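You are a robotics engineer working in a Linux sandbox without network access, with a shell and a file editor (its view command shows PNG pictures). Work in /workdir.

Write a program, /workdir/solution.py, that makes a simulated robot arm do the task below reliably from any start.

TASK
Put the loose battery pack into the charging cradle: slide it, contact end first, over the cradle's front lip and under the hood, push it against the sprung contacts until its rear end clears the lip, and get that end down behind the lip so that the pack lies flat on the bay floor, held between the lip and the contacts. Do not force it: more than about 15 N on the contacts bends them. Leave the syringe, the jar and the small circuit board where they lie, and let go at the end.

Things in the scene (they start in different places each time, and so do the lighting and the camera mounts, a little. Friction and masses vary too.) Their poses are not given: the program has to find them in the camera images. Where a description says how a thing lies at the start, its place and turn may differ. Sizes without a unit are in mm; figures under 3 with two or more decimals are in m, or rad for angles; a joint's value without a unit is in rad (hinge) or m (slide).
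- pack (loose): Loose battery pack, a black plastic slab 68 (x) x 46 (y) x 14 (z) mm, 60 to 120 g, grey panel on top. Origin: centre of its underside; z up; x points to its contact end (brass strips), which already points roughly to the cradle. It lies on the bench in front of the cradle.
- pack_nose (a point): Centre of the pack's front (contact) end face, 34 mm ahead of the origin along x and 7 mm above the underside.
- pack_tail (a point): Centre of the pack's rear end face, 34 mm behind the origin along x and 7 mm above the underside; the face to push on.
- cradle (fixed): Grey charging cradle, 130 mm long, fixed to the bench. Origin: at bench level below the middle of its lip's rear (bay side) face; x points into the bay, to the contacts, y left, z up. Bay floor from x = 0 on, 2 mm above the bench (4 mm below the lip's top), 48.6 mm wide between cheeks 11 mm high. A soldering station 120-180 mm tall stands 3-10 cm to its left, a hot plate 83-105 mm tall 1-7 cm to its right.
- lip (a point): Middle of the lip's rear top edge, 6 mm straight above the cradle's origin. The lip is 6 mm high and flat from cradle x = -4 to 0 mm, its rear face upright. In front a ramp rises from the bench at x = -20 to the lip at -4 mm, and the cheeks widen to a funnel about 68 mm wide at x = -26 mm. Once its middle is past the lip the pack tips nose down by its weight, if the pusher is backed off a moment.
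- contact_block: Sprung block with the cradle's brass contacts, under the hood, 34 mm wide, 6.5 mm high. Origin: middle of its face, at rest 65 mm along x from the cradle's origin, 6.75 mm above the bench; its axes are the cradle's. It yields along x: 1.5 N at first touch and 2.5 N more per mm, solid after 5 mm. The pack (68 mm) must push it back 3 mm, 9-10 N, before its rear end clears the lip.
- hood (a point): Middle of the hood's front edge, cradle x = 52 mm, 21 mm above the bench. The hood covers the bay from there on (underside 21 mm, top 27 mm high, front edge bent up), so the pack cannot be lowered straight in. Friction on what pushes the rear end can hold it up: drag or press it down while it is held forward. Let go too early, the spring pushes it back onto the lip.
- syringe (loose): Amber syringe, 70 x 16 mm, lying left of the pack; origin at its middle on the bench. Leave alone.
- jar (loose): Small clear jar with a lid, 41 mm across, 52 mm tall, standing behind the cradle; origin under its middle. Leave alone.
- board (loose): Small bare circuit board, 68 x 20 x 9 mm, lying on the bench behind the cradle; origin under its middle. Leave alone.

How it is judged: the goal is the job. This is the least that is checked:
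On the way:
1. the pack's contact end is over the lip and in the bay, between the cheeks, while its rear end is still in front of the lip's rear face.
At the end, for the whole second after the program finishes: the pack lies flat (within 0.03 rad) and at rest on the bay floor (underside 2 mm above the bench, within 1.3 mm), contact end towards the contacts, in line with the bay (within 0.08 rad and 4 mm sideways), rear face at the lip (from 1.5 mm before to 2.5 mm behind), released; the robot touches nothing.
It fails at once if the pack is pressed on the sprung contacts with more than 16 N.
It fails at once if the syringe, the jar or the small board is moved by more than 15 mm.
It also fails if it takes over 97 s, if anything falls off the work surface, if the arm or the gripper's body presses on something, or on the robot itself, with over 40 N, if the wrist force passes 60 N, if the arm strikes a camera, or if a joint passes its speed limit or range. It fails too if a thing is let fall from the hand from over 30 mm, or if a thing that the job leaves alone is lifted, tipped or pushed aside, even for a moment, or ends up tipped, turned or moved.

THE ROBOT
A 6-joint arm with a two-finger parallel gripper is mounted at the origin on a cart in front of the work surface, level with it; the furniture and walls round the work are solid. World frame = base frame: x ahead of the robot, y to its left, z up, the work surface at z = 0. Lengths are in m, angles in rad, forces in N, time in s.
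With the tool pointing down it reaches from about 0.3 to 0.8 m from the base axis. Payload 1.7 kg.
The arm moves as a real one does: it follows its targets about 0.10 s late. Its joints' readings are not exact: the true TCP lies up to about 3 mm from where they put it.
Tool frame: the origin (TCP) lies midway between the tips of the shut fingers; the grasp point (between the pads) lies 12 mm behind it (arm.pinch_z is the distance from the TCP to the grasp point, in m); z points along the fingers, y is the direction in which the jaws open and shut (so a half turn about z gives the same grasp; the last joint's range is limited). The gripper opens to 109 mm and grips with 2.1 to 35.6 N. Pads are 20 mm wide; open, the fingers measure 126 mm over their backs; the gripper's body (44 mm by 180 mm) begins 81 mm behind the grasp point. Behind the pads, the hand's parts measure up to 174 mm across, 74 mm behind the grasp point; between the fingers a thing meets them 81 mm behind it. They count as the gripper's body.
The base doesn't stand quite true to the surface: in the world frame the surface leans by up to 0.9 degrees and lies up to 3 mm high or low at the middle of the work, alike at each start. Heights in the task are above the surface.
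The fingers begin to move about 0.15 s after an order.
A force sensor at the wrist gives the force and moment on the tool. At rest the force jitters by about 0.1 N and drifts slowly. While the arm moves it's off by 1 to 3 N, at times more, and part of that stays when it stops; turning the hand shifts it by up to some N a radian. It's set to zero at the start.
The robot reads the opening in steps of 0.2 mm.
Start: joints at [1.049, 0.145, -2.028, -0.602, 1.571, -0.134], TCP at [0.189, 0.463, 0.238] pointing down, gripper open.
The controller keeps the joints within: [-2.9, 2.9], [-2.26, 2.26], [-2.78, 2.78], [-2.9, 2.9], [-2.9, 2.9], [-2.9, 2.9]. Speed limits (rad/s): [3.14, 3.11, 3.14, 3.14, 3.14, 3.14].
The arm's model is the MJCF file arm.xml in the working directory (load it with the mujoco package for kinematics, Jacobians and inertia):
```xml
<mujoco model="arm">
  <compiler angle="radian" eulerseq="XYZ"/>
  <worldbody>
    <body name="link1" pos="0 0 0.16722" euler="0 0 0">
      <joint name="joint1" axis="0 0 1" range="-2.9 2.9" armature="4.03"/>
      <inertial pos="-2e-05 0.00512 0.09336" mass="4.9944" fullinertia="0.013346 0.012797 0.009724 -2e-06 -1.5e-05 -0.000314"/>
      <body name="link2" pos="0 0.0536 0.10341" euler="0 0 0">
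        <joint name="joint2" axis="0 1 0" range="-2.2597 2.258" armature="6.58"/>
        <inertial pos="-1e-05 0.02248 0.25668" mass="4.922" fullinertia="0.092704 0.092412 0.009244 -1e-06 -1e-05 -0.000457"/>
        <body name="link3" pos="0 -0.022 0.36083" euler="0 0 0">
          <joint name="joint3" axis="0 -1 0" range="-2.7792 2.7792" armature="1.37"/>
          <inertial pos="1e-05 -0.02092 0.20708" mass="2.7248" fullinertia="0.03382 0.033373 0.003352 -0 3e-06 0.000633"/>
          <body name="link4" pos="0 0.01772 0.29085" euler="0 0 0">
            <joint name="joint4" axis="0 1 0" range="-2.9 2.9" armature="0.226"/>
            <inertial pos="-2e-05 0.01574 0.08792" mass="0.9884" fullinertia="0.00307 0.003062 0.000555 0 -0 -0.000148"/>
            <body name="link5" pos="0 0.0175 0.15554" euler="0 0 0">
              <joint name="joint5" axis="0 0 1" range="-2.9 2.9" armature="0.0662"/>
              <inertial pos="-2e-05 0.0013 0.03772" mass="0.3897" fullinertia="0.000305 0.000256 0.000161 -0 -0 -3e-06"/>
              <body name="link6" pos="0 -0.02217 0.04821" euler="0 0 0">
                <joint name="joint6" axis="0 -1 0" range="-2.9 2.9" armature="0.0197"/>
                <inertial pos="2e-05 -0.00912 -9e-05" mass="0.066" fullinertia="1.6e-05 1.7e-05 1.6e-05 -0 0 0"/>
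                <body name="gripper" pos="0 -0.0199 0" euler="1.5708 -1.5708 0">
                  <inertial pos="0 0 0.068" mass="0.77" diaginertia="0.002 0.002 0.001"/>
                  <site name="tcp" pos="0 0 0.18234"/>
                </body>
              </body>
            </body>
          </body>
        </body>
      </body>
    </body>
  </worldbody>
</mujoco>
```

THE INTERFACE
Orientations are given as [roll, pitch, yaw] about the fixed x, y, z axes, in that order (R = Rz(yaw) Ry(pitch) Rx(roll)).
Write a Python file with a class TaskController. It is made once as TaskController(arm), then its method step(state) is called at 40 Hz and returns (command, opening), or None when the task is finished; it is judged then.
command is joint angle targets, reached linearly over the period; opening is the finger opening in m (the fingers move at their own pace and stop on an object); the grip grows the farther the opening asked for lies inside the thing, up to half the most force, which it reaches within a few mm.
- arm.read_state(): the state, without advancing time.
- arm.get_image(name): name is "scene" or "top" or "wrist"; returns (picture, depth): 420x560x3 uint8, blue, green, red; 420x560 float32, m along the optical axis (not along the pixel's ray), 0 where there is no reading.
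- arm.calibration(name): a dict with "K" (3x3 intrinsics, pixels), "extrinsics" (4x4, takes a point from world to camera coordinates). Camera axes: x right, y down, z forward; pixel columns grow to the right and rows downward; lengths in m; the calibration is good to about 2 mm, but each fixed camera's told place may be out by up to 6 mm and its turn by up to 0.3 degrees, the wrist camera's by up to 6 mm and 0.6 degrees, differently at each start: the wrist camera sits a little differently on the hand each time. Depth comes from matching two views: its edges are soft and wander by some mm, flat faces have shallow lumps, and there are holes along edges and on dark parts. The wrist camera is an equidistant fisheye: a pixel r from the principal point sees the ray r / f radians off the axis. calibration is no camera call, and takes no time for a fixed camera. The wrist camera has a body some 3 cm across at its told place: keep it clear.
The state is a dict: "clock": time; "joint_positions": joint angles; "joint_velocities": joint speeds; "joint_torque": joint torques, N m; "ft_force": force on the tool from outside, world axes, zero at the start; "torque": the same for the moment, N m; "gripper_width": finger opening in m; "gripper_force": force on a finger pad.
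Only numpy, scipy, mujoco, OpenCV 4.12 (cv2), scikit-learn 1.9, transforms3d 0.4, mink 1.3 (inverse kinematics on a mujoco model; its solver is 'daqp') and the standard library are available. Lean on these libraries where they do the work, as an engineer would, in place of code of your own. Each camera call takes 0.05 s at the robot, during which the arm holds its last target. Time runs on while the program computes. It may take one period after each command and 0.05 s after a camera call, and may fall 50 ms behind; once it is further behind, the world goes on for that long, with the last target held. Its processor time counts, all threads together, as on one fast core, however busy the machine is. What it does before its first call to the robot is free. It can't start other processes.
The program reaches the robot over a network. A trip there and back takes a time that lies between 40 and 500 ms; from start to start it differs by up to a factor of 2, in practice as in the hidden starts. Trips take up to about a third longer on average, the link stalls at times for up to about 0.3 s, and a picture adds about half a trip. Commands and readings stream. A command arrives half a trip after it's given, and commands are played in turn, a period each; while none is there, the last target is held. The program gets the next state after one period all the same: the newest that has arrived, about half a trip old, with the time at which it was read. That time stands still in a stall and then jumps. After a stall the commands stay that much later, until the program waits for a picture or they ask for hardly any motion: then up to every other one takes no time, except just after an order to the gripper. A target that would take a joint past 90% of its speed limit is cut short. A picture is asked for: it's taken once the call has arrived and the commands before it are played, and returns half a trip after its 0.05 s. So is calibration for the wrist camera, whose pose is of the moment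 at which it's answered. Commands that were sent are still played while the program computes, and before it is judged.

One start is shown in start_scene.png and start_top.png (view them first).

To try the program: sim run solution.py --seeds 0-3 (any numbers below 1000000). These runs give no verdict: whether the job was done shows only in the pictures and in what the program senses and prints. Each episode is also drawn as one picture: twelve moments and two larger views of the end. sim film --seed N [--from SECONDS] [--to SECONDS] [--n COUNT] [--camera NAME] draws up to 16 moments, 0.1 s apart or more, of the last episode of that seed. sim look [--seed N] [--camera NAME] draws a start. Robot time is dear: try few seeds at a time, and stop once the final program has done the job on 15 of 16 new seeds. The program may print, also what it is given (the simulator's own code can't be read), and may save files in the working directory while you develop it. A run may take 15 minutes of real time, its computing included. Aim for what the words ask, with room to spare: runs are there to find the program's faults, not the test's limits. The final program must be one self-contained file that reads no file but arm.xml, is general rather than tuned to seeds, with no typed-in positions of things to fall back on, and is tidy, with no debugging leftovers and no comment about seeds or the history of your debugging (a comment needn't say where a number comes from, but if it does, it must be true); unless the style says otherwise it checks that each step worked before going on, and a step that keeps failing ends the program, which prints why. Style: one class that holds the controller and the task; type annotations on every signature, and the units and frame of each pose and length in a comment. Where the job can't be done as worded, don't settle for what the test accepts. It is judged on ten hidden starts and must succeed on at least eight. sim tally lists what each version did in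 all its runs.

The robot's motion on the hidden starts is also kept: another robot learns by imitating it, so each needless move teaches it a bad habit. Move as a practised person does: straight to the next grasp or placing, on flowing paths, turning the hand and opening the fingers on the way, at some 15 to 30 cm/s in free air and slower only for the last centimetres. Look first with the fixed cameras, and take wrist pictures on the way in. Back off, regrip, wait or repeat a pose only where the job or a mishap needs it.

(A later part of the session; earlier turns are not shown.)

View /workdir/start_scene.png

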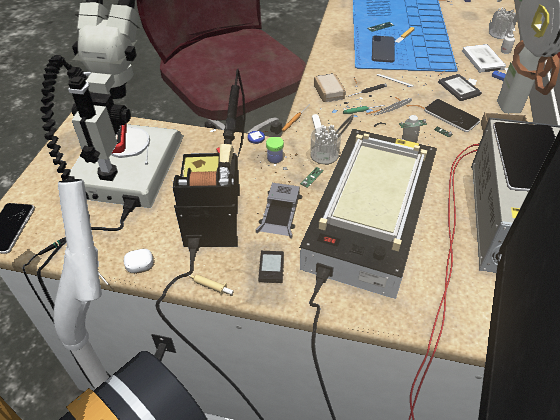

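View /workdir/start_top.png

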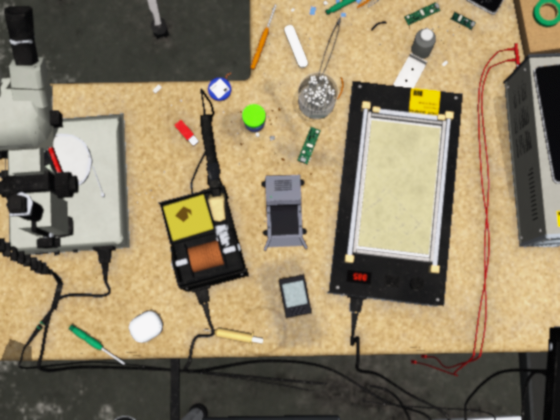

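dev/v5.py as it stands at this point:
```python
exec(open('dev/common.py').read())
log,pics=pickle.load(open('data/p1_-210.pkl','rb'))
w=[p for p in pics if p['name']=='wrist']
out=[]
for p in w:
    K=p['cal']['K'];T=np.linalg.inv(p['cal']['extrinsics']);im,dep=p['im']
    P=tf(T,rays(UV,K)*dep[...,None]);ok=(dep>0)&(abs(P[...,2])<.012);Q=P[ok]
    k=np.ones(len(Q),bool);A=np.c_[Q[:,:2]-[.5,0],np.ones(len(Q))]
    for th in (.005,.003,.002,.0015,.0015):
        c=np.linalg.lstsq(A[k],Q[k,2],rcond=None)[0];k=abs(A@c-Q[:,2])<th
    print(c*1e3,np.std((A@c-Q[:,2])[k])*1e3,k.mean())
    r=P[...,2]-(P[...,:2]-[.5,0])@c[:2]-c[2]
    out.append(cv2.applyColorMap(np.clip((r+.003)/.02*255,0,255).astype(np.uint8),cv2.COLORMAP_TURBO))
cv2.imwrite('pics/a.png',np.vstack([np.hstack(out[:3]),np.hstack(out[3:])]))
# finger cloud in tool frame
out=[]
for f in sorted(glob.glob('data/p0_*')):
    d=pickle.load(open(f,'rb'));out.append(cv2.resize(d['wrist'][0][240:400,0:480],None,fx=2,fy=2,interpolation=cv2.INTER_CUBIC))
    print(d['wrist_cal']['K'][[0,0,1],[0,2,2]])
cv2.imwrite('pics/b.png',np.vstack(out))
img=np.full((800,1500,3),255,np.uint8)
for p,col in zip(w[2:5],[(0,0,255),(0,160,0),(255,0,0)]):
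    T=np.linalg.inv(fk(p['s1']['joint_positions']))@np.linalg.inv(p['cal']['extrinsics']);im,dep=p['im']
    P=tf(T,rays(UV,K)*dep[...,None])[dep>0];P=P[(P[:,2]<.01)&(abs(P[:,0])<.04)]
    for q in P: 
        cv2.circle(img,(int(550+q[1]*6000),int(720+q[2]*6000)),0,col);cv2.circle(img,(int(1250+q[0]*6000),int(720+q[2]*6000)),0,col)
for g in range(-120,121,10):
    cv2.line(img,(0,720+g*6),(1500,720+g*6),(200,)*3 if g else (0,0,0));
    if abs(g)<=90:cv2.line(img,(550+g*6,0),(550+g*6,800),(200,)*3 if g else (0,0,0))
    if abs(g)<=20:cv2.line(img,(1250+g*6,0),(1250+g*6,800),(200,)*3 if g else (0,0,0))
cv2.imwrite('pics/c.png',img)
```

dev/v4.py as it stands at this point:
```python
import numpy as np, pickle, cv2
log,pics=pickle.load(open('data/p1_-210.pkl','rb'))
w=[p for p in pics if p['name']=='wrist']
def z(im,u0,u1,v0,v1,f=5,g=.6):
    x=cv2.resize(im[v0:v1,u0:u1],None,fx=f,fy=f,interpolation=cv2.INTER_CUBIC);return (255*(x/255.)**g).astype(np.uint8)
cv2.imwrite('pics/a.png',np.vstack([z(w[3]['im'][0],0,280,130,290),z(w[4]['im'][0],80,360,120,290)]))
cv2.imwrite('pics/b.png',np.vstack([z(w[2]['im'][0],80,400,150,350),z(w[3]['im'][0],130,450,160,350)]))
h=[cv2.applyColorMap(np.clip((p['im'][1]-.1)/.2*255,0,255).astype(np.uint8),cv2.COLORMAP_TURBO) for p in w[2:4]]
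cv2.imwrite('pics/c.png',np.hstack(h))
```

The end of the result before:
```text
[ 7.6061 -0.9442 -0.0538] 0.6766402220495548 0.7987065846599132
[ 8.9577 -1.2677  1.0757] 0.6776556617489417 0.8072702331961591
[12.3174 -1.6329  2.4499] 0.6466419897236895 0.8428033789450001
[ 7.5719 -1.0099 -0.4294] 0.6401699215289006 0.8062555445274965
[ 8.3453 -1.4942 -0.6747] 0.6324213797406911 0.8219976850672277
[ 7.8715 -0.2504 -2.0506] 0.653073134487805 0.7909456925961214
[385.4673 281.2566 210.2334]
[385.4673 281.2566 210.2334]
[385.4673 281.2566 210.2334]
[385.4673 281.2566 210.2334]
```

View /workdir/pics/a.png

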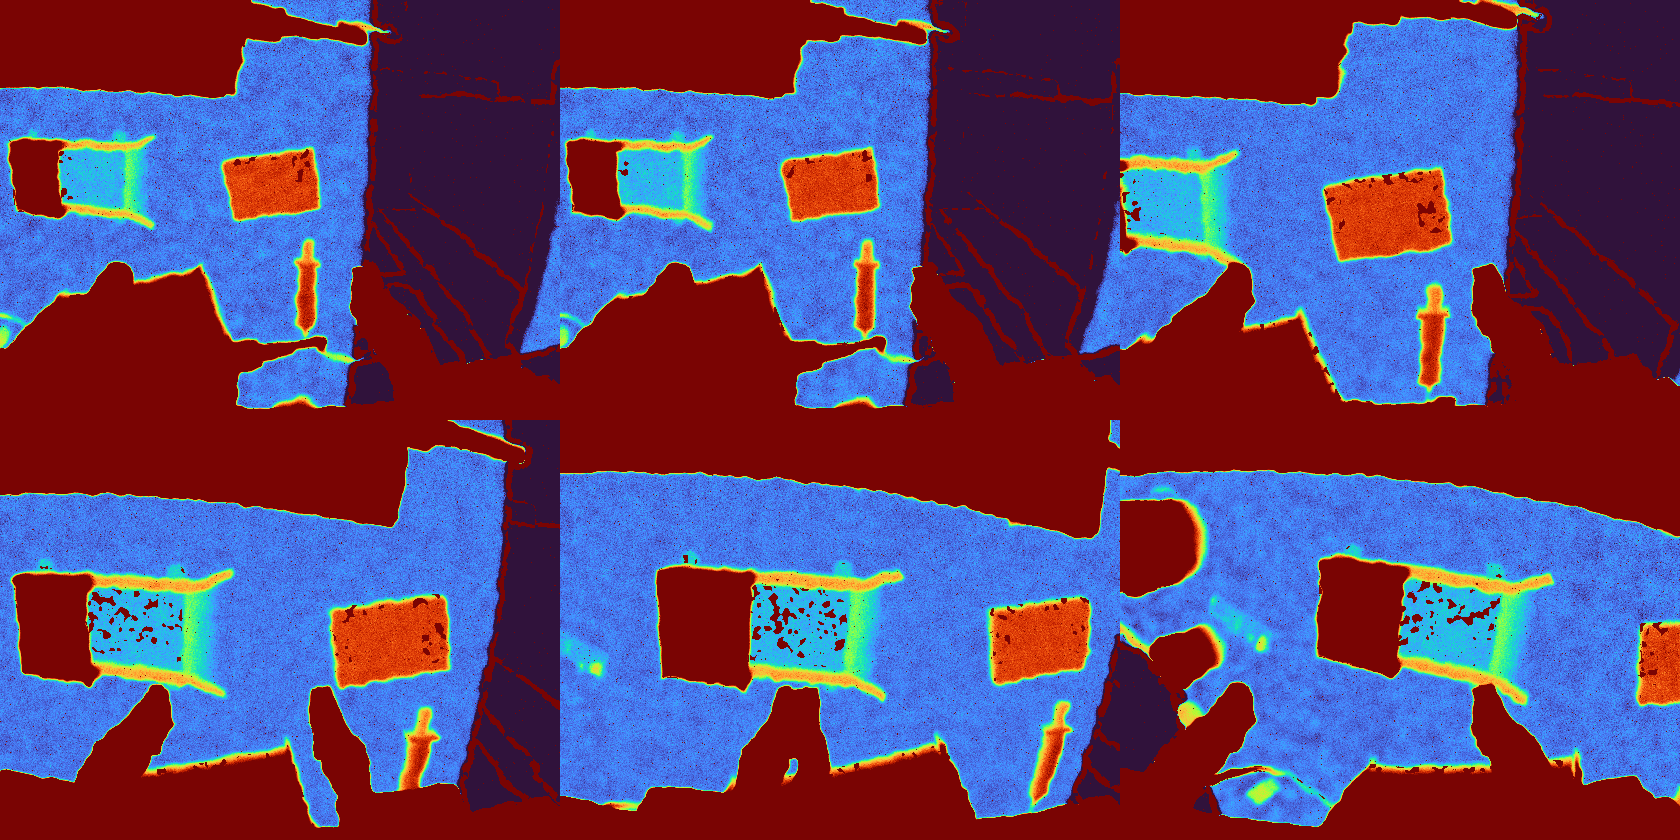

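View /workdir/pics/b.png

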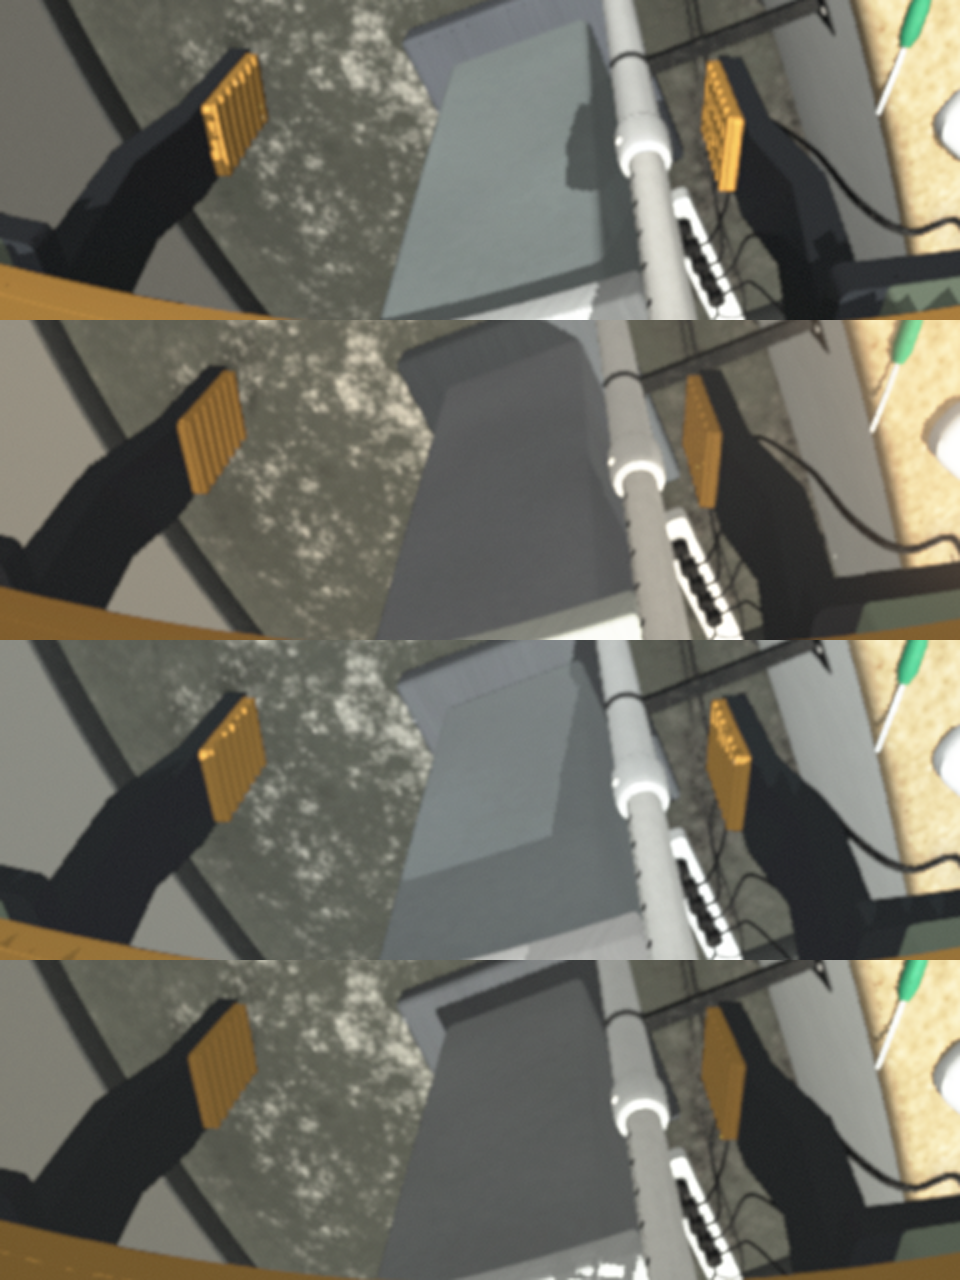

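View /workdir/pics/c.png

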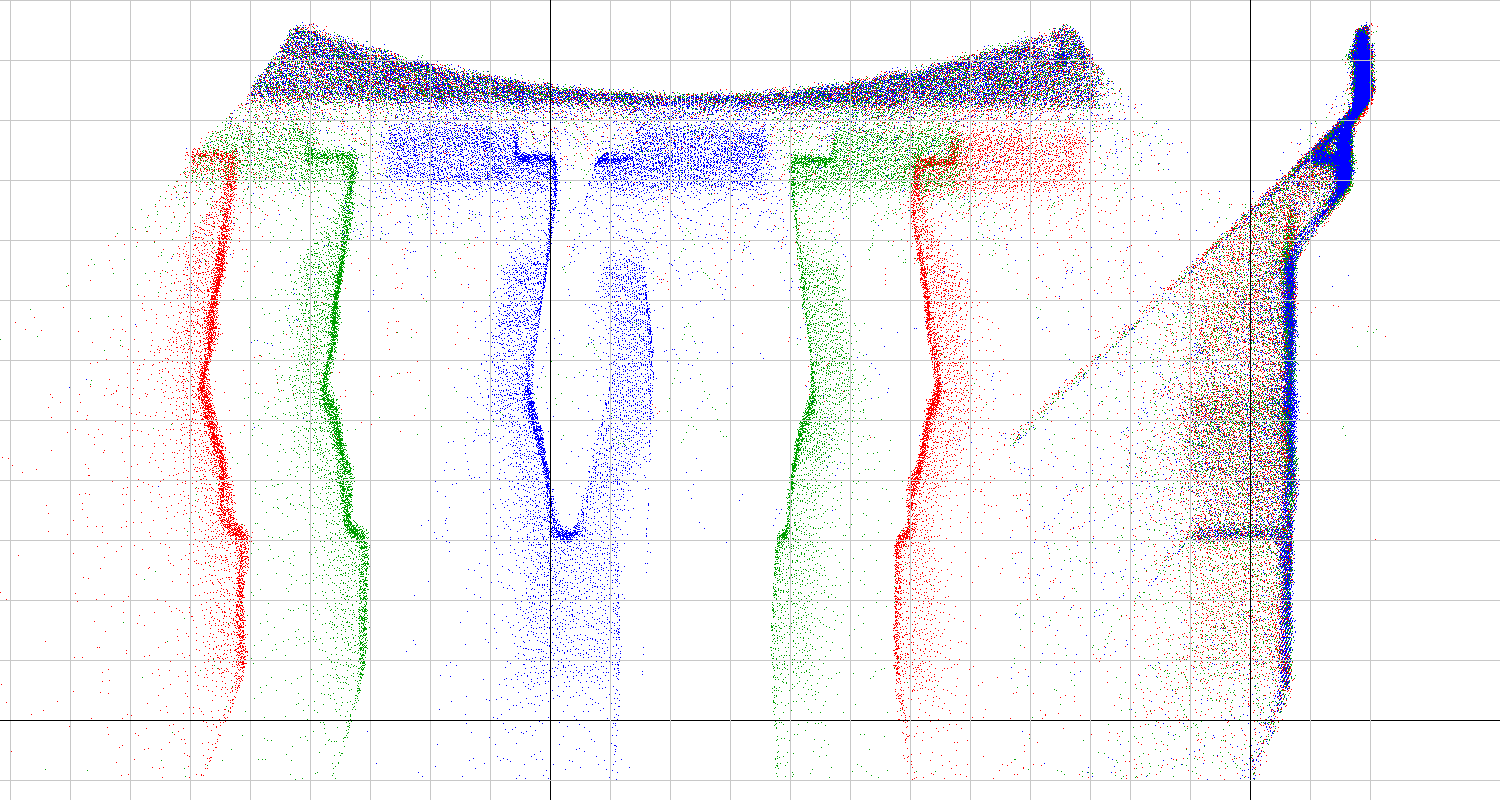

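```bash
cd /workdir; cat > dev/v6.py <<'E'
exec(open('dev/common.py').read())
log,pics=pickle.load(open('data/p1_-210.pkl','rb'))
w=[p for p in pics if p['name']=='wrist']
def plane(p):
    K=p['cal']['K'];T=np.linalg.inv(p['cal']['extrinsics']);im,dep=p['im']
    P=tf(T,rays(UV,K)*dep[...,None]);ok=(dep>0)&(abs(P[...,2])<.012);Q=P[ok]
    k=np.ones(len(Q),bool);A=np.c_[Q[:,:2],np.ones(len(Q))]
    for th in (.005,.003,.002,.0015,.0015):
        c=np.linalg.lstsq(A[k],Q[k,2],rcond=None)[0];k=abs(A@c-Q[:,2])<th
    n=np.array([-c[0],-c[1],1]);n/=np.linalg.norm(n);B=np.eye(4);B[:3,:3]=Rot.align_vectors([n],[[0,0,1]])[0].as_matrix();B[2,3]=c[2]
    return np.linalg.inv(B)@T,K
def hit(p,uv,z,org):
    T,K=plane(p);uv=(np.array(uv)+.5)/5-.5+org;d=rays(uv,K)@T[:3,:3].T;return (T[:3,3]+d*(z*1e-3-T[2,3])/d[2])*1e3
def frame(o,a,b):
    e=(b-a)[:2];e/=np.linalg.norm(e);return lambda P:np.r_[(P-o)[:2]@e,(P-o)[:2]@[-e[1],e[0]],P[2]]
for p,org,dy,pts in ((w[3],[0,130],0,dict(lipR=(916,219,6),lipL=(910,573,6),chR=(478,187,11),flL0=(452,540,2),flL1=(850,579,2),hoodR=(433,210,22),hoodL=(452,540,22),rearR=(75,133,27),rearL=(122,612,27),hfL=(452,678,27),footR=(1105,160,0),footL=(1082,645,0),outL0=(505,622,11),outL1=(900,674,11),outR=(500,115,0),v0=(135,268,27),v1=(157,510,27),v2=(242,277,27),v3=(264,524,27),funL=(1110,750,11))),
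   (w[4],[80,120],800,dict(lipR=(1052,1060,6),lipL=(1015,1452,6),chR=(570,1021,11),flL0=(545,1403,2),flL1=(960,1443,2),hoodR=(555,1037,22),hoodL=(545,1403,22),rearR=(90,958,27),rearL=(114,1482,27),hfL=(533,1545,27),footR=(1236,1015,0),footL=(1174,1500,0),outL0=(565,1486,11),outL1=(1000,1527,11),outR=(600,942,0),v0=(167,1102,27),v1=(177,1369,27),v2=(306,1114,27),v3=(309,1384,27),funL=(1212,1600,11)))):
    H={k:hit(p,(v[0],v[1]-dy),v[2],org) for k,v in pts.items()}
    o=(H['v0']+H['v1'])/2;f=frame(o,H['flL1'],H['flL0']);x0=f(H['lipR'])[0]
    print('world',o)
    for k in H:print(k,(f(H[k])-[x0,0,0]).round(1))
for p,org,dy,pts in ((w[2],[80,150],0,dict(a=(700,215,14),b=(1062,161,14),c=(1106,468,14),d=(760,518,14),nR=(615,180,14),nL=(695,553,14),tL=(1255,474,14),tR=(1208,82,0),nR0=(640,162,0))),):
    H={k:hit(p,(v[0],v[1]-dy),v[2],org) for k,v in pts.items()}
    o=(H['a']+H['b']+H['c']+H['d'])/4;f=frame(o,H['b'],H['a'])
    for k in H:print(k,f(H[k]).round(1))
# pad corners on the side face
def hitx(p,uv,x,org):
    K=p['cal']['K'];T=np.linalg.inv(fk(p['s1']['joint_positions']))@np.linalg.inv(p['cal']['extrinsics']);uv=(np.array(uv)+.5)/5-.5+org;d=rays(uv,K)@T[:3,:3].T;return ((T[:3,3]+d*(x*1e-3-T[0,3])/d[0])*1e3).round(1)
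for k,uv,x in (('tipout',(163,584),6.3),('tipin',(212,584),6.3),('padtip',(237,598),6.3),('padback',(96,738),6.3),('padfar',(135,905),-13.7),('padfarin',(178,908),-13.7),('padfartip',(266,755),-13.7),
  ('tipout',(1465,589),6.3),('tipin',(1409,589),6.3),('padtip',(1381,602),6.3),('padback',(1480,742),6.3),('padfar',(1459,928),-13.7),('padfarin',(1417,925),-13.7),('padfartip',(1367,770),-13.7)):
    print(k,hitx(w[2],uv,x,[80,150]))
E
python dev/v6.py
```

```text
world [635.5974 -48.3473  27.    ]
lipR [  0.  -20.4   6. ]
lipL [ 0.7 22.2  6. ]
chR [ 52.1 -22.6  11. ]
flL0 [63.8 25.4  2. ]
flL1 [ 9.3 25.4  2. ]
hoodR [ 52.4 -22.2  22. ]
hoodL [52.9 16.7 22. ]
rearR [ 99.6 -30.6  27. ]
rearL [101.   29.2  27. ]
hfL [52.3 31.9 27. ]
footR [-20.3 -27.2   0. ]
footL [-19.2  32.4   0. ]
outL0 [52.5 31.7 11. ]
outL1 [ 1.  33.1 11. ]
outR [ 54.4 -29.1   0. ]
v0 [ 91.8 -14.9  27. ]
v1 [92.6 14.9 27. ]
v2 [ 75.9 -14.6  27. ]
v3 [76.4 15.1 27. ]
funL [-24.3  40.7  11. ]
world [636.2073 -48.5354  27.    ]
lipR [  0.  -22.7   6. ]
lipL [-0.6 23.5  6. ]
chR [ 52.1 -23.4  11. ]
flL0 [55.5 24.7  2. ]
flL1 [ 5.8 24.7  2. ]
hoodR [ 51.3 -23.8  22. ]
hoodL [51.2 16.2 22. ]
rearR [101.3 -29.7  27. ]
rearL [101.1  29.6  27. ]
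hfL [51.3 30.9 27. ]
footR [-20.3 -28.8   0. ]
footL [-20.6  30.6   0. ]
outL0 [51. 31. 11.]
outL1 [ 0.5 30.9 11. ]
outR [ 51.3 -30.4   0. ]
v0 [ 92.3 -14.9  27. ]
v1 [92.2 14.9 27. ]
v2 [ 76.4 -14.8  27. ]
v3 [76.5 14.9 27. ]
funL [-25.2  38.1  11. ]
a [ 20.3 -18.4  14. ]
b [-20.3 -18.4  14. ]
c [-20.4  18.3  14. ]
d [20.4 18.6 14. ]
nR [ 29.  -23.9  14. ]
nL [29.  21.9 14. ]
tL [-37.5  21.7  14. ]
tR [-38.6 -22.    0. ]
nR0 [ 28.9 -22.6   0. ]
tipout [  6.3 -59.4  -3.9]
tipin [  6.3 -54.2  -3.4]
padtip [  6.3 -50.4  -6.2]
padback [  6.3 -52.9 -33.9]
padfar [-13.7 -55.5 -29.6]
padfarin [-13.7 -51.2 -29.4]
padfartip [-13.7 -52.4  -1.7]
tipout [ 6.3 65.5 -2.2]
tipin [ 6.3 60.1 -2. ]
padtip [ 6.3 57.  -4.6]
padback [  6.3  60.5 -30.6]
padfar [-13.7  61.4 -28.4]
padfarin [-13.7  57.9 -27.6]
padfartip [-13.7  57.8  -1.3]
```

```bash
cd /workdir; cat > dev/eng.py <<'E'
exec(open('/workdir/dev/common.py').read())
from scipy.optimize import least_squares
LUM=np.array([1,1,1])/3; WARM=np.array([-1.,0,1])
def samples(edges,cam_in_obj):
    P=[];D=[];C=[];I=[]
    for i,(a,b,drop,c) in enumerate(edges):
        a=np.array(a)*1e-3;b=np.array(b)*1e-3;L=np.linalg.norm(b-a);d=(b-a)/L
        if np.cross(d,cam_in_obj-a)[2]<0: a=a-[0,0,drop*1e-3]
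        n=12 if L>.012 else 4
        P.append(a+np.outer((np.arange(n)+.5)/n*L,d));D+= [d]*n;C+=[c]*n;I+=[i]*n
    return np.vstack(P),np.array(D),np.array(C),np.array(I)
def geom(T,P,D,K):
    u=proj(tf(T,P),K);t=proj(tf(T,P+D*1e-4),K)-u;t/=np.linalg.norm(t,axis=1,keepdims=True)
    return u,np.c_[t[:,1],-t[:,0]]
def search(img,u,n,C,R):
    s=np.arange(-R-1,R+1.01,.5);xy=(u[:,None]+n[:,None]*s[None,:,None]).astype(np.float32)
    pr=np.einsum('ijk,ik->ij',cv2.remap(img,xy[...,0],xy[...,1],cv2.INTER_CUBIC,borderMode=cv2.BORDER_REPLICATE),C)
    g=pr[:,2:]-pr[:,:-2];k=g[:,1:-1].argmax(1)+1;r=np.arange(len(u));a,b,c=g[r,k-1],g[r,k],g[r,k+1]
    off=s[1:-1][k]+.25*(a-c)/np.minimum(a-2*b+c,-1e-6)
    return off,(b>3)&(b>=a)&(b>=c)
def pose(x):
    T=np.eye(4);T[:3,:3]=Rot.from_rotvec([0,0,x[3]] if len(x)==4 else x[3:]).as_matrix();T[:3,3]=x[:3];return T
def fit(im,K,T,edges,Rs=(10,5,3,2),dof=4):
    img=cv2.GaussianBlur(im.astype(np.float32),(0,0),.7)
    P,D,C,I=samples(edges,np.linalg.inv(T)[:3,3])
    for R in Rs:
        u,n=geom(T,P,D,K);off,ok=search(img,u,n,C,R);ok&=((u>3)&(u<[556,416])).all(1);tg=u+n*off[:,None]
        f=lambda x:((proj(tf(T@pose(x),P),K)-tg)*n).sum(1)
        s=least_squares(lambda x:f(x)[ok],np.zeros(dof),loss='cauchy',f_scale=R/5,x_scale=1e-3);r=f(s.x);T=T@pose(s.x)
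    return T,r,ok,I
def draw(im,K,T,edges,f=4):
    P,D,C,I=samples(edges,np.linalg.inv(T)[:3,3]);u,n=geom(T,P,D,K)
    lo=np.maximum(u.min(0)-15,0).astype(int);hi=np.minimum(u.max(0)+15,[560,420]).astype(int)
    x=cv2.resize(im[lo[1]:hi[1],lo[0]:hi[0]],None,fx=f,fy=f,interpolation=cv2.INTER_CUBIC);x=(255*(x/255.)**.6).astype(np.uint8)
    for a,b in zip((u-lo+.5)*f-.5,n):
        cv2.circle(x,tuple((a*16).astype(int)),24,(0,0,255),-1,cv2.LINE_AA,4);cv2.line(x,tuple(a.astype(int)),tuple((a+b*6).astype(int)),(0,255,0))
    return x
def tile(ims,n,fn):
    H=max(i.shape[0] for i in ims);W=max(i.shape[1] for i in ims);ims=[np.pad(i,((0,H-i.shape[0]),(0,W-i.shape[1]),(0,0))) for i in ims]
    ims+=[ims[0]*0]*(-len(ims)%n);cv2.imwrite(fn,np.vstack([np.hstack(ims[i:i+n]) for i in range(0,len(ims),n)]))
def plane(im,dep,K,T):
    P=tf(T,rays(UV,K)*dep[...,None]);ok=(dep>0)&(abs(P[...,2])<.012);Q=P[ok]
    k=np.ones(len(Q),bool);A=np.c_[Q[:,:2],np.ones(len(Q))]
    for th in (.005,.003,.002,.0015,.0015):
        c=np.linalg.lstsq(A[k],Q[k,2],rcond=None)[0];k=abs(A@c-Q[:,2])<th
    n=np.array([-c[0],-c[1],1]);n/=np.linalg.norm(n);B=np.eye(4);B[:3,:3]=Rot.align_vectors([n],[[0,0,1]])[0].as_matrix();B[2,3]=c[2]
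    return B
CR=[((0,-21,6),(0,21,6),4,LUM),((49,-24.3,11),(3,-24.3,11),9,LUM),((3,24.3,11),(49,24.3,11),9,LUM),((52,14,21.5),(52,-20,21.5),0,LUM),
    ((-20,24,0),(-20,-24,0),0,-WARM),((101,-27,27),(101,27,27),27,-WARM),((98,30,27),(60,30,27),27,-WARM),((20,-30.3,11),(80,-30.3,11),11,-WARM),((48,30.3,11),(16,30.3,11),11,-WARM)]
def box(x0,x1,y,z,drop,c,m=2): return [((x0+m,-y,z),(x1-m,-y,z),drop,c),((x1,-y+m,z),(x1,y-m,z),drop,c),((x1-m,y,z),(x0+m,y,z),drop,c),((x0,y-m,z),(x0,-y+m,z),drop,c)]
PK=box(-34,34,23,14,14,-LUM,3)+box(-16,24.8,18.4,14,0,LUM)
E
cat > dev/v7.py <<'E'
exec(open('dev/eng.py').read())
log,pics=pickle.load(open('data/p1_-210.pkl','rb'))
w=[p for p in pics if p['name']=='wrist']
o=[];o2=[]
for p in w:
    K=p['cal']['K'];E=p['cal']['extrinsics'];im,dep=p['im'];B=plane(im,dep,K,np.linalg.inv(E))
    for ed,x,oo in ((CR,[.544,-.038,0,-.11],o),(PK,[.42,-.033,0,.14],o2)):
        T,r,ok,I=fit(im,K,E@B@pose(x),ed,(12,8,5,3,2,2));W=np.linalg.inv(E)@T
        print('CR' if ed is CR else '   PK',(W[:3,3]*1e3).round(1),'yaw %.4f'%np.arctan2(W[1,0],W[0,0]),'dz %.2f'%((np.linalg.inv(B)@W)[2,3]*1e3),np.array([np.median(r[ok&(I==i)]) if (ok&(I==i)).any() else np.nan for i in range(len(ed))]).round(2),ok.mean().round(2))
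        oo.append(draw(im,K,T,ed,3))
tile(o,2,'pics/a.png');tile(o2,3,'pics/b.png')
E
python dev/v7.py
```

View /workdir/pics/a.png

```text
CR [544.8 -38.7  -0.2] yaw -0.1073 dz -0.51 [ 0.09  0.09 -0.09 -1.96  0.08 -0.14 -0.1   0.49  0.22] 0.91
   PK [424.5 -34.   -4. ] yaw 0.1436 dz -3.44 [-0.2   0.21 -0.57 -0.17  0.15 -0.01  0.22  0.38] 1.0
CR [545.3 -38.6   0.9] yaw -0.1063 dz -0.62 [ 0.05  0.07 -0.12 -2.06  0.06 -0.14 -0.09  0.56  0.18] 0.91
   PK [424.9 -34.1  -3. ] yaw 0.1448 dz -3.45 [-0.21  0.17 -0.55 -0.18  0.16 -0.02  0.26  0.39] 1.0
CR [544.3 -40.    3.8] yaw -0.0999 dz 0.70 [ 0.03  0.26  0.04 -1.98  0.03   nan   nan  0.46 -0.01] 0.68
   PK [424.7 -34.6  -1.4] yaw 0.1437 dz -2.96 [-0.15  0.1  -1.03 -0.19  0.18  0.02  0.23  0.42] 1.0
CR [544.1 -38.5  -0.2] yaw -0.1065 dz -0.11 [ 0.06  0.1  -0.19 -1.83  0.07 -0.19 -0.67  0.24  0.22] 1.0
   PK [422.5 -33.   -6.3] yaw 0.1433 dz -5.36 [-0.19  0.57 -0.28 -0.04  0.11 -0.03  0.95  1.21] 1.0
CR [544.  -39.    0.5] yaw -0.1054 dz 0.71 [-0.03  0.26  0.2   0.16 -0.03  0.41 -0.76  0.17  0.24] 1.0
   PK [420.4 -32.9  -7.6] yaw 0.1438 dz -6.28 [-0.24  0.4  -0.21 -0.04  0.18  0.01  1.17  1.38] 0.94
CR [543.4 -38.8  -1. ] yaw -0.1021 dz 0.69 [-0.04  0.26 -0.05 -0.4   0.14 -0.19 -0.88  0.38  0.12] 1.0
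   PK [420.6 -32.9  -9.1] yaw 0.1462 dz -6.48 [-0.21  0.27 -0.14   nan  0.18 -0.07  1.27   nan] 0.41
```

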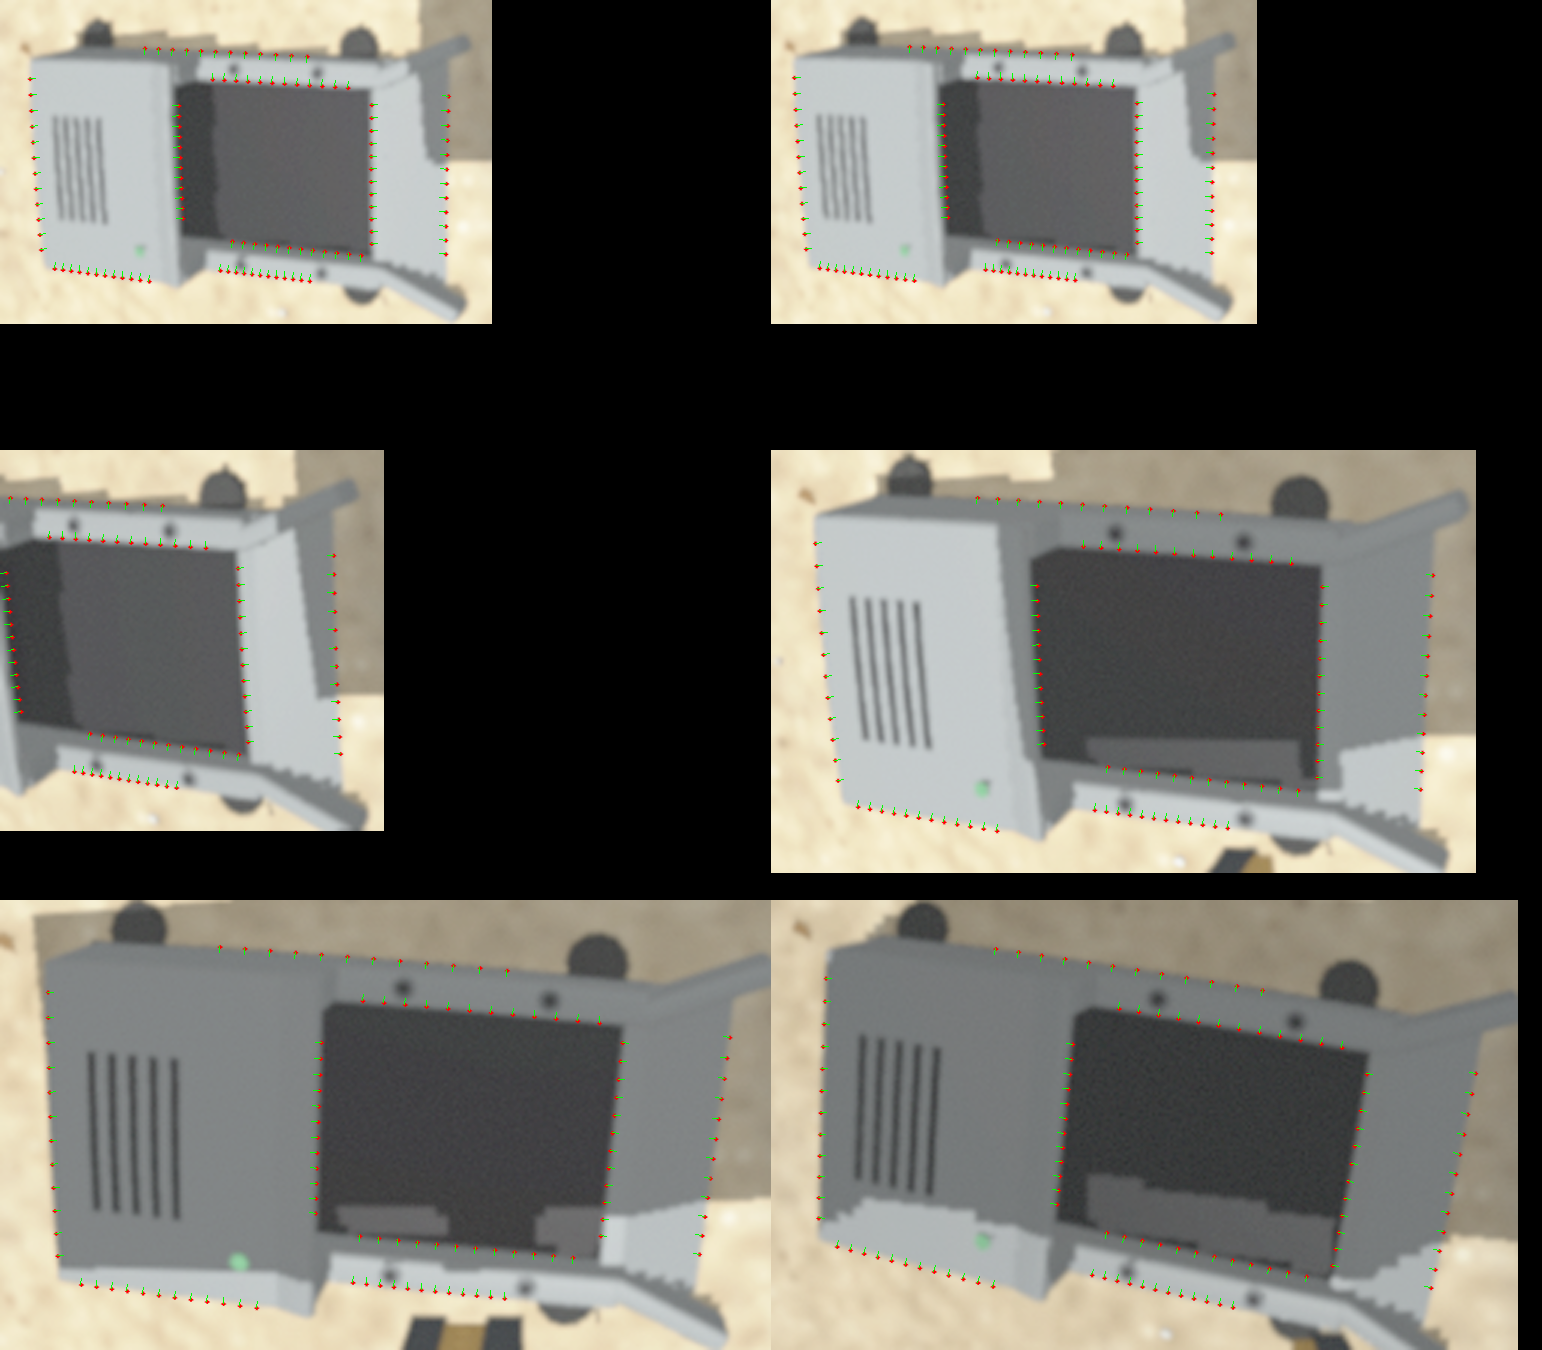

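```bash
cd /workdir; cat > dev/v8.py <<'E'
exec(open('dev/eng.py').read())
log,pics=pickle.load(open('data/p1_-210.pkl','rb'))
w=[p for p in pics if p['name']=='wrist']
K=w[0]['cal']['K'];M=w[1]['cal']['extrinsics']@fk(w[1]['s1']['joint_positions']);print(repr(M))
BLUE=np.array([1.,0,0])
def pads(wd,a=9,t=3.3,L=26,b=8.5,sl=.06,z0=0):
    h=wd*500;E=[]
    for s in (1,-1):
        e=[((a,s*(h+t),-3),(a,s*(h+t),-L+2),WARM),((a-1,s*(h+t),-L),(-a+2,s*(h+t),-L),WARM),
           ((10,s*(h+b-1),0),(10,s*(h+t+1),0),-LUM),((10,s*(h+b+sl*24),-24),(10,s*(h+b+sl*2),-2),-LUM),
           ((a-2,s*h,z0),(-a+2,s*h,z0),-BLUE),((-a,s*h,-2),(-a,s*h,-L+3),-BLUE)]
        E+=[(p,q,0,-c*s) for p,q,c in e]
    return E
def bundle(model,p0,views,free,dof=4,R=2.5):
    p=np.array(p0,float);Ts=[v[1] for v in views]
    for it in range(4):
        obs=[]
        for (im,_,arg),T in zip(views,Ts):
            img=cv2.GaussianBlur(im.astype(np.float32),(0,0),.7);c=np.linalg.inv(T)[:3,3];P,D,C,I=samples(model(*arg,*p),c);u,n=geom(T,P,D,K);off,ok=search(img,u,n,C,R);ok&=((u>3)&(u<[556,416])).all(1);obs.append((u+n*off[:,None],n,ok,c))
        def X(x,i):
            y=x[len(free)+dof*i:][:dof];return pose(y if dof==4 else np.r_[y[:2],0,y[2]])
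        def f(x):
            pp=p.copy();pp[free]+=x[:len(free)]*1e3
            return np.concatenate([((proj(tf(T@X(x,i),samples(model(*v[2],*pp),o[3])[0]),K)-o[0])*o[1]).sum(1)[o[2]] for i,(v,T,o) in enumerate(zip(views,Ts,obs))])
        s=least_squares(f,np.zeros(len(free)+dof*len(views)),loss='cauchy',f_scale=.3,x_scale=1e-3,diff_step=None);p[free]+=s.x[:len(free)]*1e3;Ts=[T@X(s.x,i) for i,T in enumerate(Ts)]
        print(p.round(2),np.median(abs(s.fun)).round(3))
    return p,Ts
if __name__=='__main__':
    views=[]
    for p in w[1:4]+w[5:]:
        wd=p['s1']['gripper_width'];T,r,ok,I=fit(p['im'][0],K,M@pose([-.0037,.0032,-.003,0]),pads(wd),(5,3,2));views.append((p['im'][0],T,(wd,)))
    pp,Ts=bundle(pads,[9,3.3,26,8.5,.06,0],views,[0,1,2,4,5])
    o=[]
    for v,T in zip(views,Ts):
        D=np.linalg.inv(M)@T;print(D[:3,3]*1e3,D[1,0]);o.append(draw(v[0],K,T,pads(*v[2],*pp),4))
    tile(o,1,'pics/a.png')
    def pk(x0,x1,y,zp,hl,hw,zt,zb): return box(-hl,hl,hw,zt,zt-zb,-LUM,3)+box(x0,x1,y,zp,0,LUM)
    def cr(hx,hz,rx,hw,cw,fx): return [((0,-21,6),(0,21,6),4,LUM),((49,-24.3,11),(3,-24.3,11),9,LUM),((3,24.3,11),(49,24.3,11),9,LUM),((hx,14,hz),(hx,-20,hz),0,LUM),
    ((fx,24,0),(fx,-24,0),0,-WARM),((rx,-27,27),(rx,27,27),27,-WARM),((98,hw,27),(60,hw,27),27,-WARM),((20,-cw,11),(80,-cw,11),11,-WARM),((48,cw,11),(16,cw,11),11,-WARM)]
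    for model,p0,x,free in ((pk,[-16,24.8,18.4,14,34,23,14,0],[.424,-.033,0,.14],[0,1,2,3,4,5,6]),(cr,[52,22,101,30,30.3,-20],[.544,-.038,0,-.11],[0,1,2,3,4,5])):
        views=[]
        for p in w[1:5]:
            E=p['cal']['extrinsics'];im,dep=p['im'];B=plane(im,dep,K,np.linalg.inv(E));T=fit(im,K,E@B@pose(x),model(*p0),(12,8,5,3,2,2))[0]
            T0=np.linalg.inv(E@B)@T;c=np.linalg.inv(E@B)[:3,3];T0[:3,3]=c+(T0[:3,3]-c)*c[2]/(c[2]-T0[2,3]);views.append((im,E@B@T0,()))
        bundle(model,p0,views,free,3)
E
python dev/v8.py
```

View /workdir/pics/a.png

```text
array([[-0.0015,  1.    ,  0.0009, -0.0228],
       [-0.9557, -0.0011, -0.2943,  0.0321],
       [-0.2943, -0.0013,  0.9557,  0.1793],
       [ 0.    ,  0.    ,  0.    ,  1.    ]])
[  9.81   2.24  41.43   8.5    0.04 -11.92] 0.095
[  9.48   3.01  44.28   8.5    0.13 -15.89] 0.143
[  9.5    2.89  44.08   8.5    0.11 -15.35] 0.149
[  9.5    3.08  44.27   8.5    0.13 -15.8 ] 0.154
[-3.7843  2.9207 13.2283] -0.00146791720968392
[-3.8009  2.9182 13.2422] -0.0019413410687136293
[-4.1839  2.9978 13.4938] 0.01706095898952817
[-3.7246  2.9347 13.2089] -0.002206867301914897
[-16.31  24.37  18.36  13.1   33.88  22.81  11.52   0.  ] 0.07
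[-16.32  24.37  18.36  13.12  33.89  22.8   11.52   0.  ] 0.066
[-16.31  24.38  18.37  13.06  33.9   22.81  11.46   0.  ] 0.063
[-16.32  24.36  18.36  13.08  33.9   22.8   11.49   0.  ] 0.068
[ 51.22  25.37 100.8   29.27  30.54 -20.05] 0.136
[ 51.15  25.51 100.79  29.26  30.54 -20.06] 0.133
[ 51.12  25.59 100.81  29.27  30.54 -20.05] 0.133
[ 51.15  25.5  100.79  29.27  30.54 -20.06] 0.133
```

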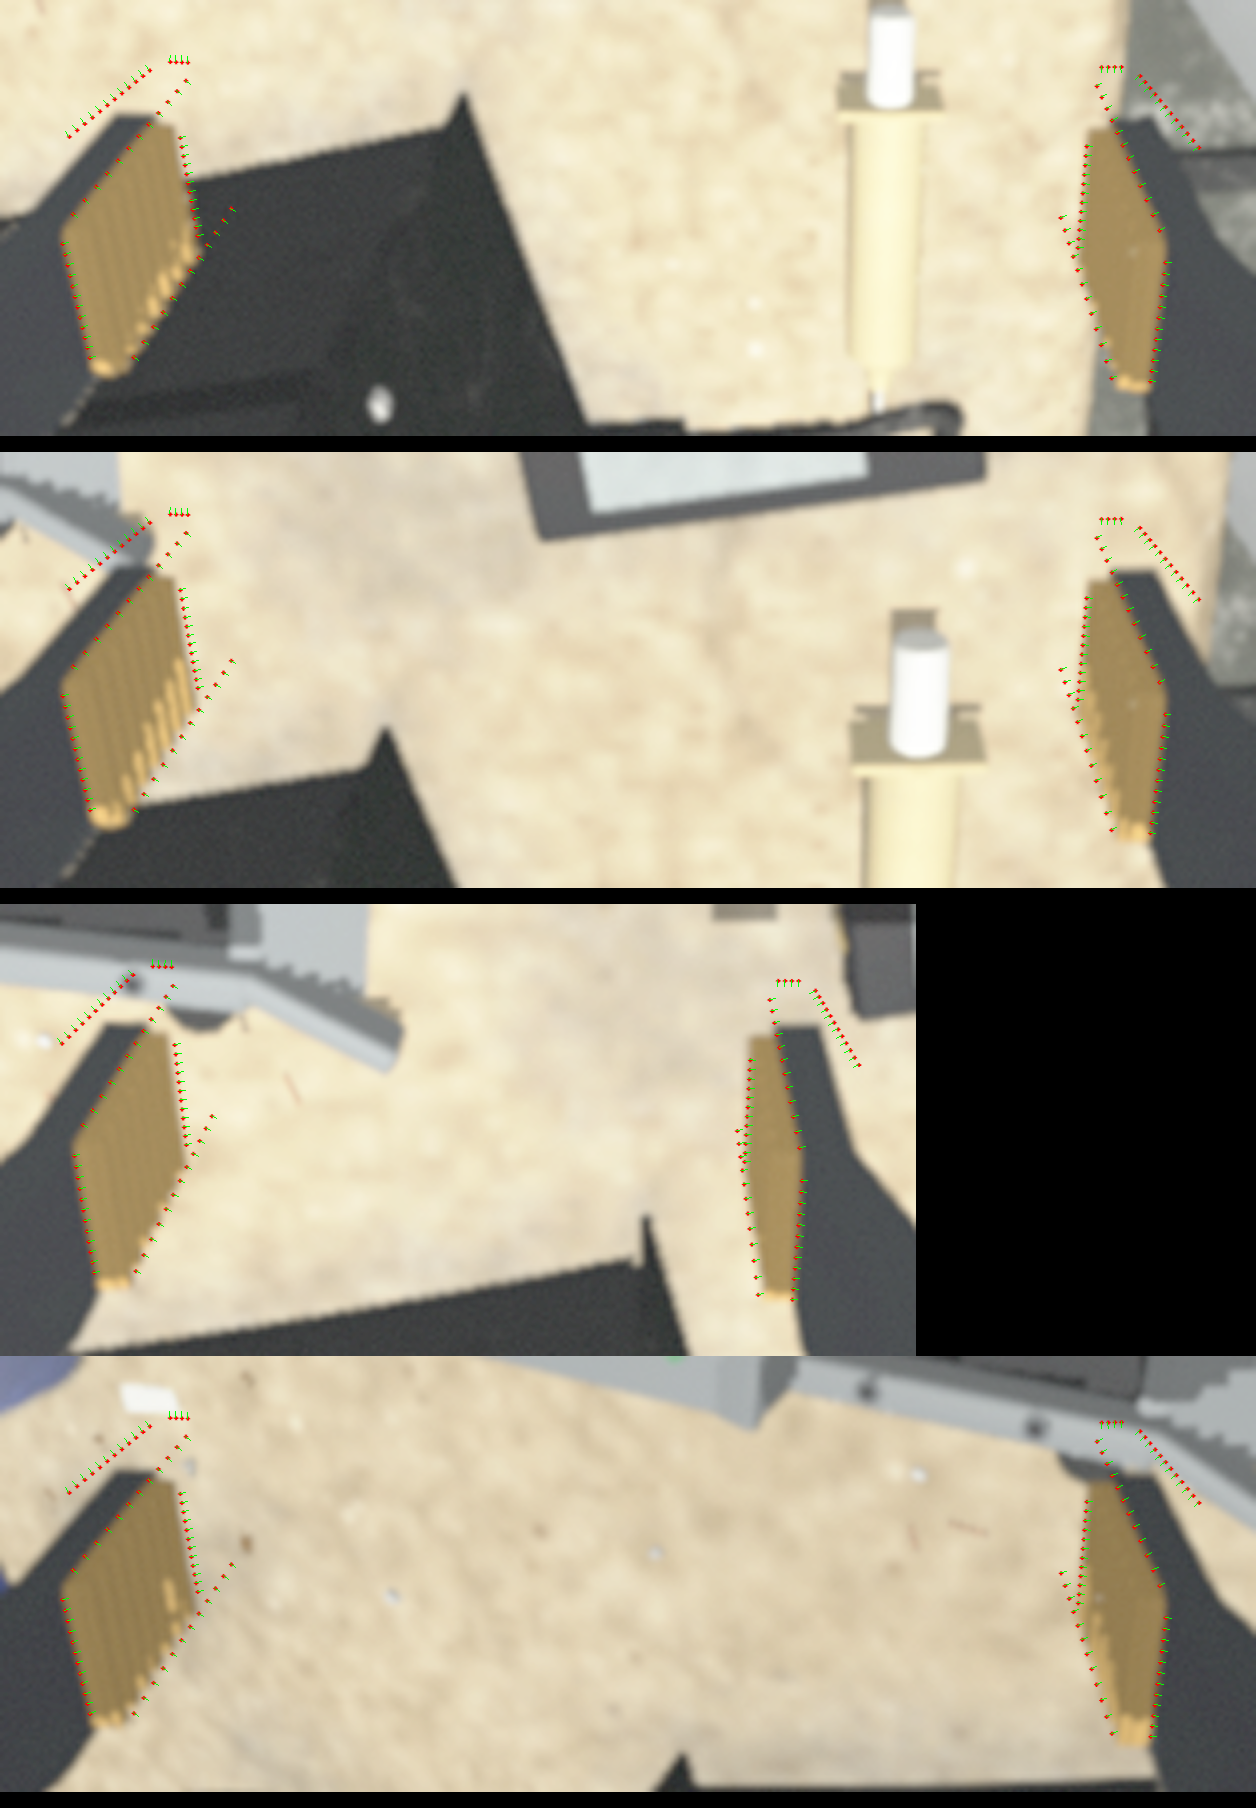

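```bash
cd /workdir; sed -i 's/(10,s\*(h+t+1),0),-LUM)/(10,s*(h+t+1),0),LUM)/; s/(10,s\*(h+b+sl\*2),-2),-LUM)/(10,s*(h+b+sl*2),-2),LUM)/; s/\[9,3.3,26,8.5,.06,0\]/[9.5,3,28.5,8.5,.06,0]/' dev/v8.py; python dev/v8.py | sed -n 5,12p
```

View /workdir/pics/a.png

```text
[ 9.24  3.82 28.24  8.5   0.01 -1.12] 0.139
[ 9.48  3.41 28.7   8.5   0.   -1.17] 0.112
[ 9.41  3.42 28.63  8.5   0.   -1.1 ] 0.129
[ 9.39  3.43 28.56  8.5   0.   -1.32] 0.126
[-3.9929  2.7997 -1.7126] -0.005530414451692729
[-4.0434  2.7711 -1.672 ] -0.006295426387531158
[-4.3161  2.826  -0.9718] -0.006804120019386577
[-4.0461  2.7836 -1.6677] -0.005528399698449968
```

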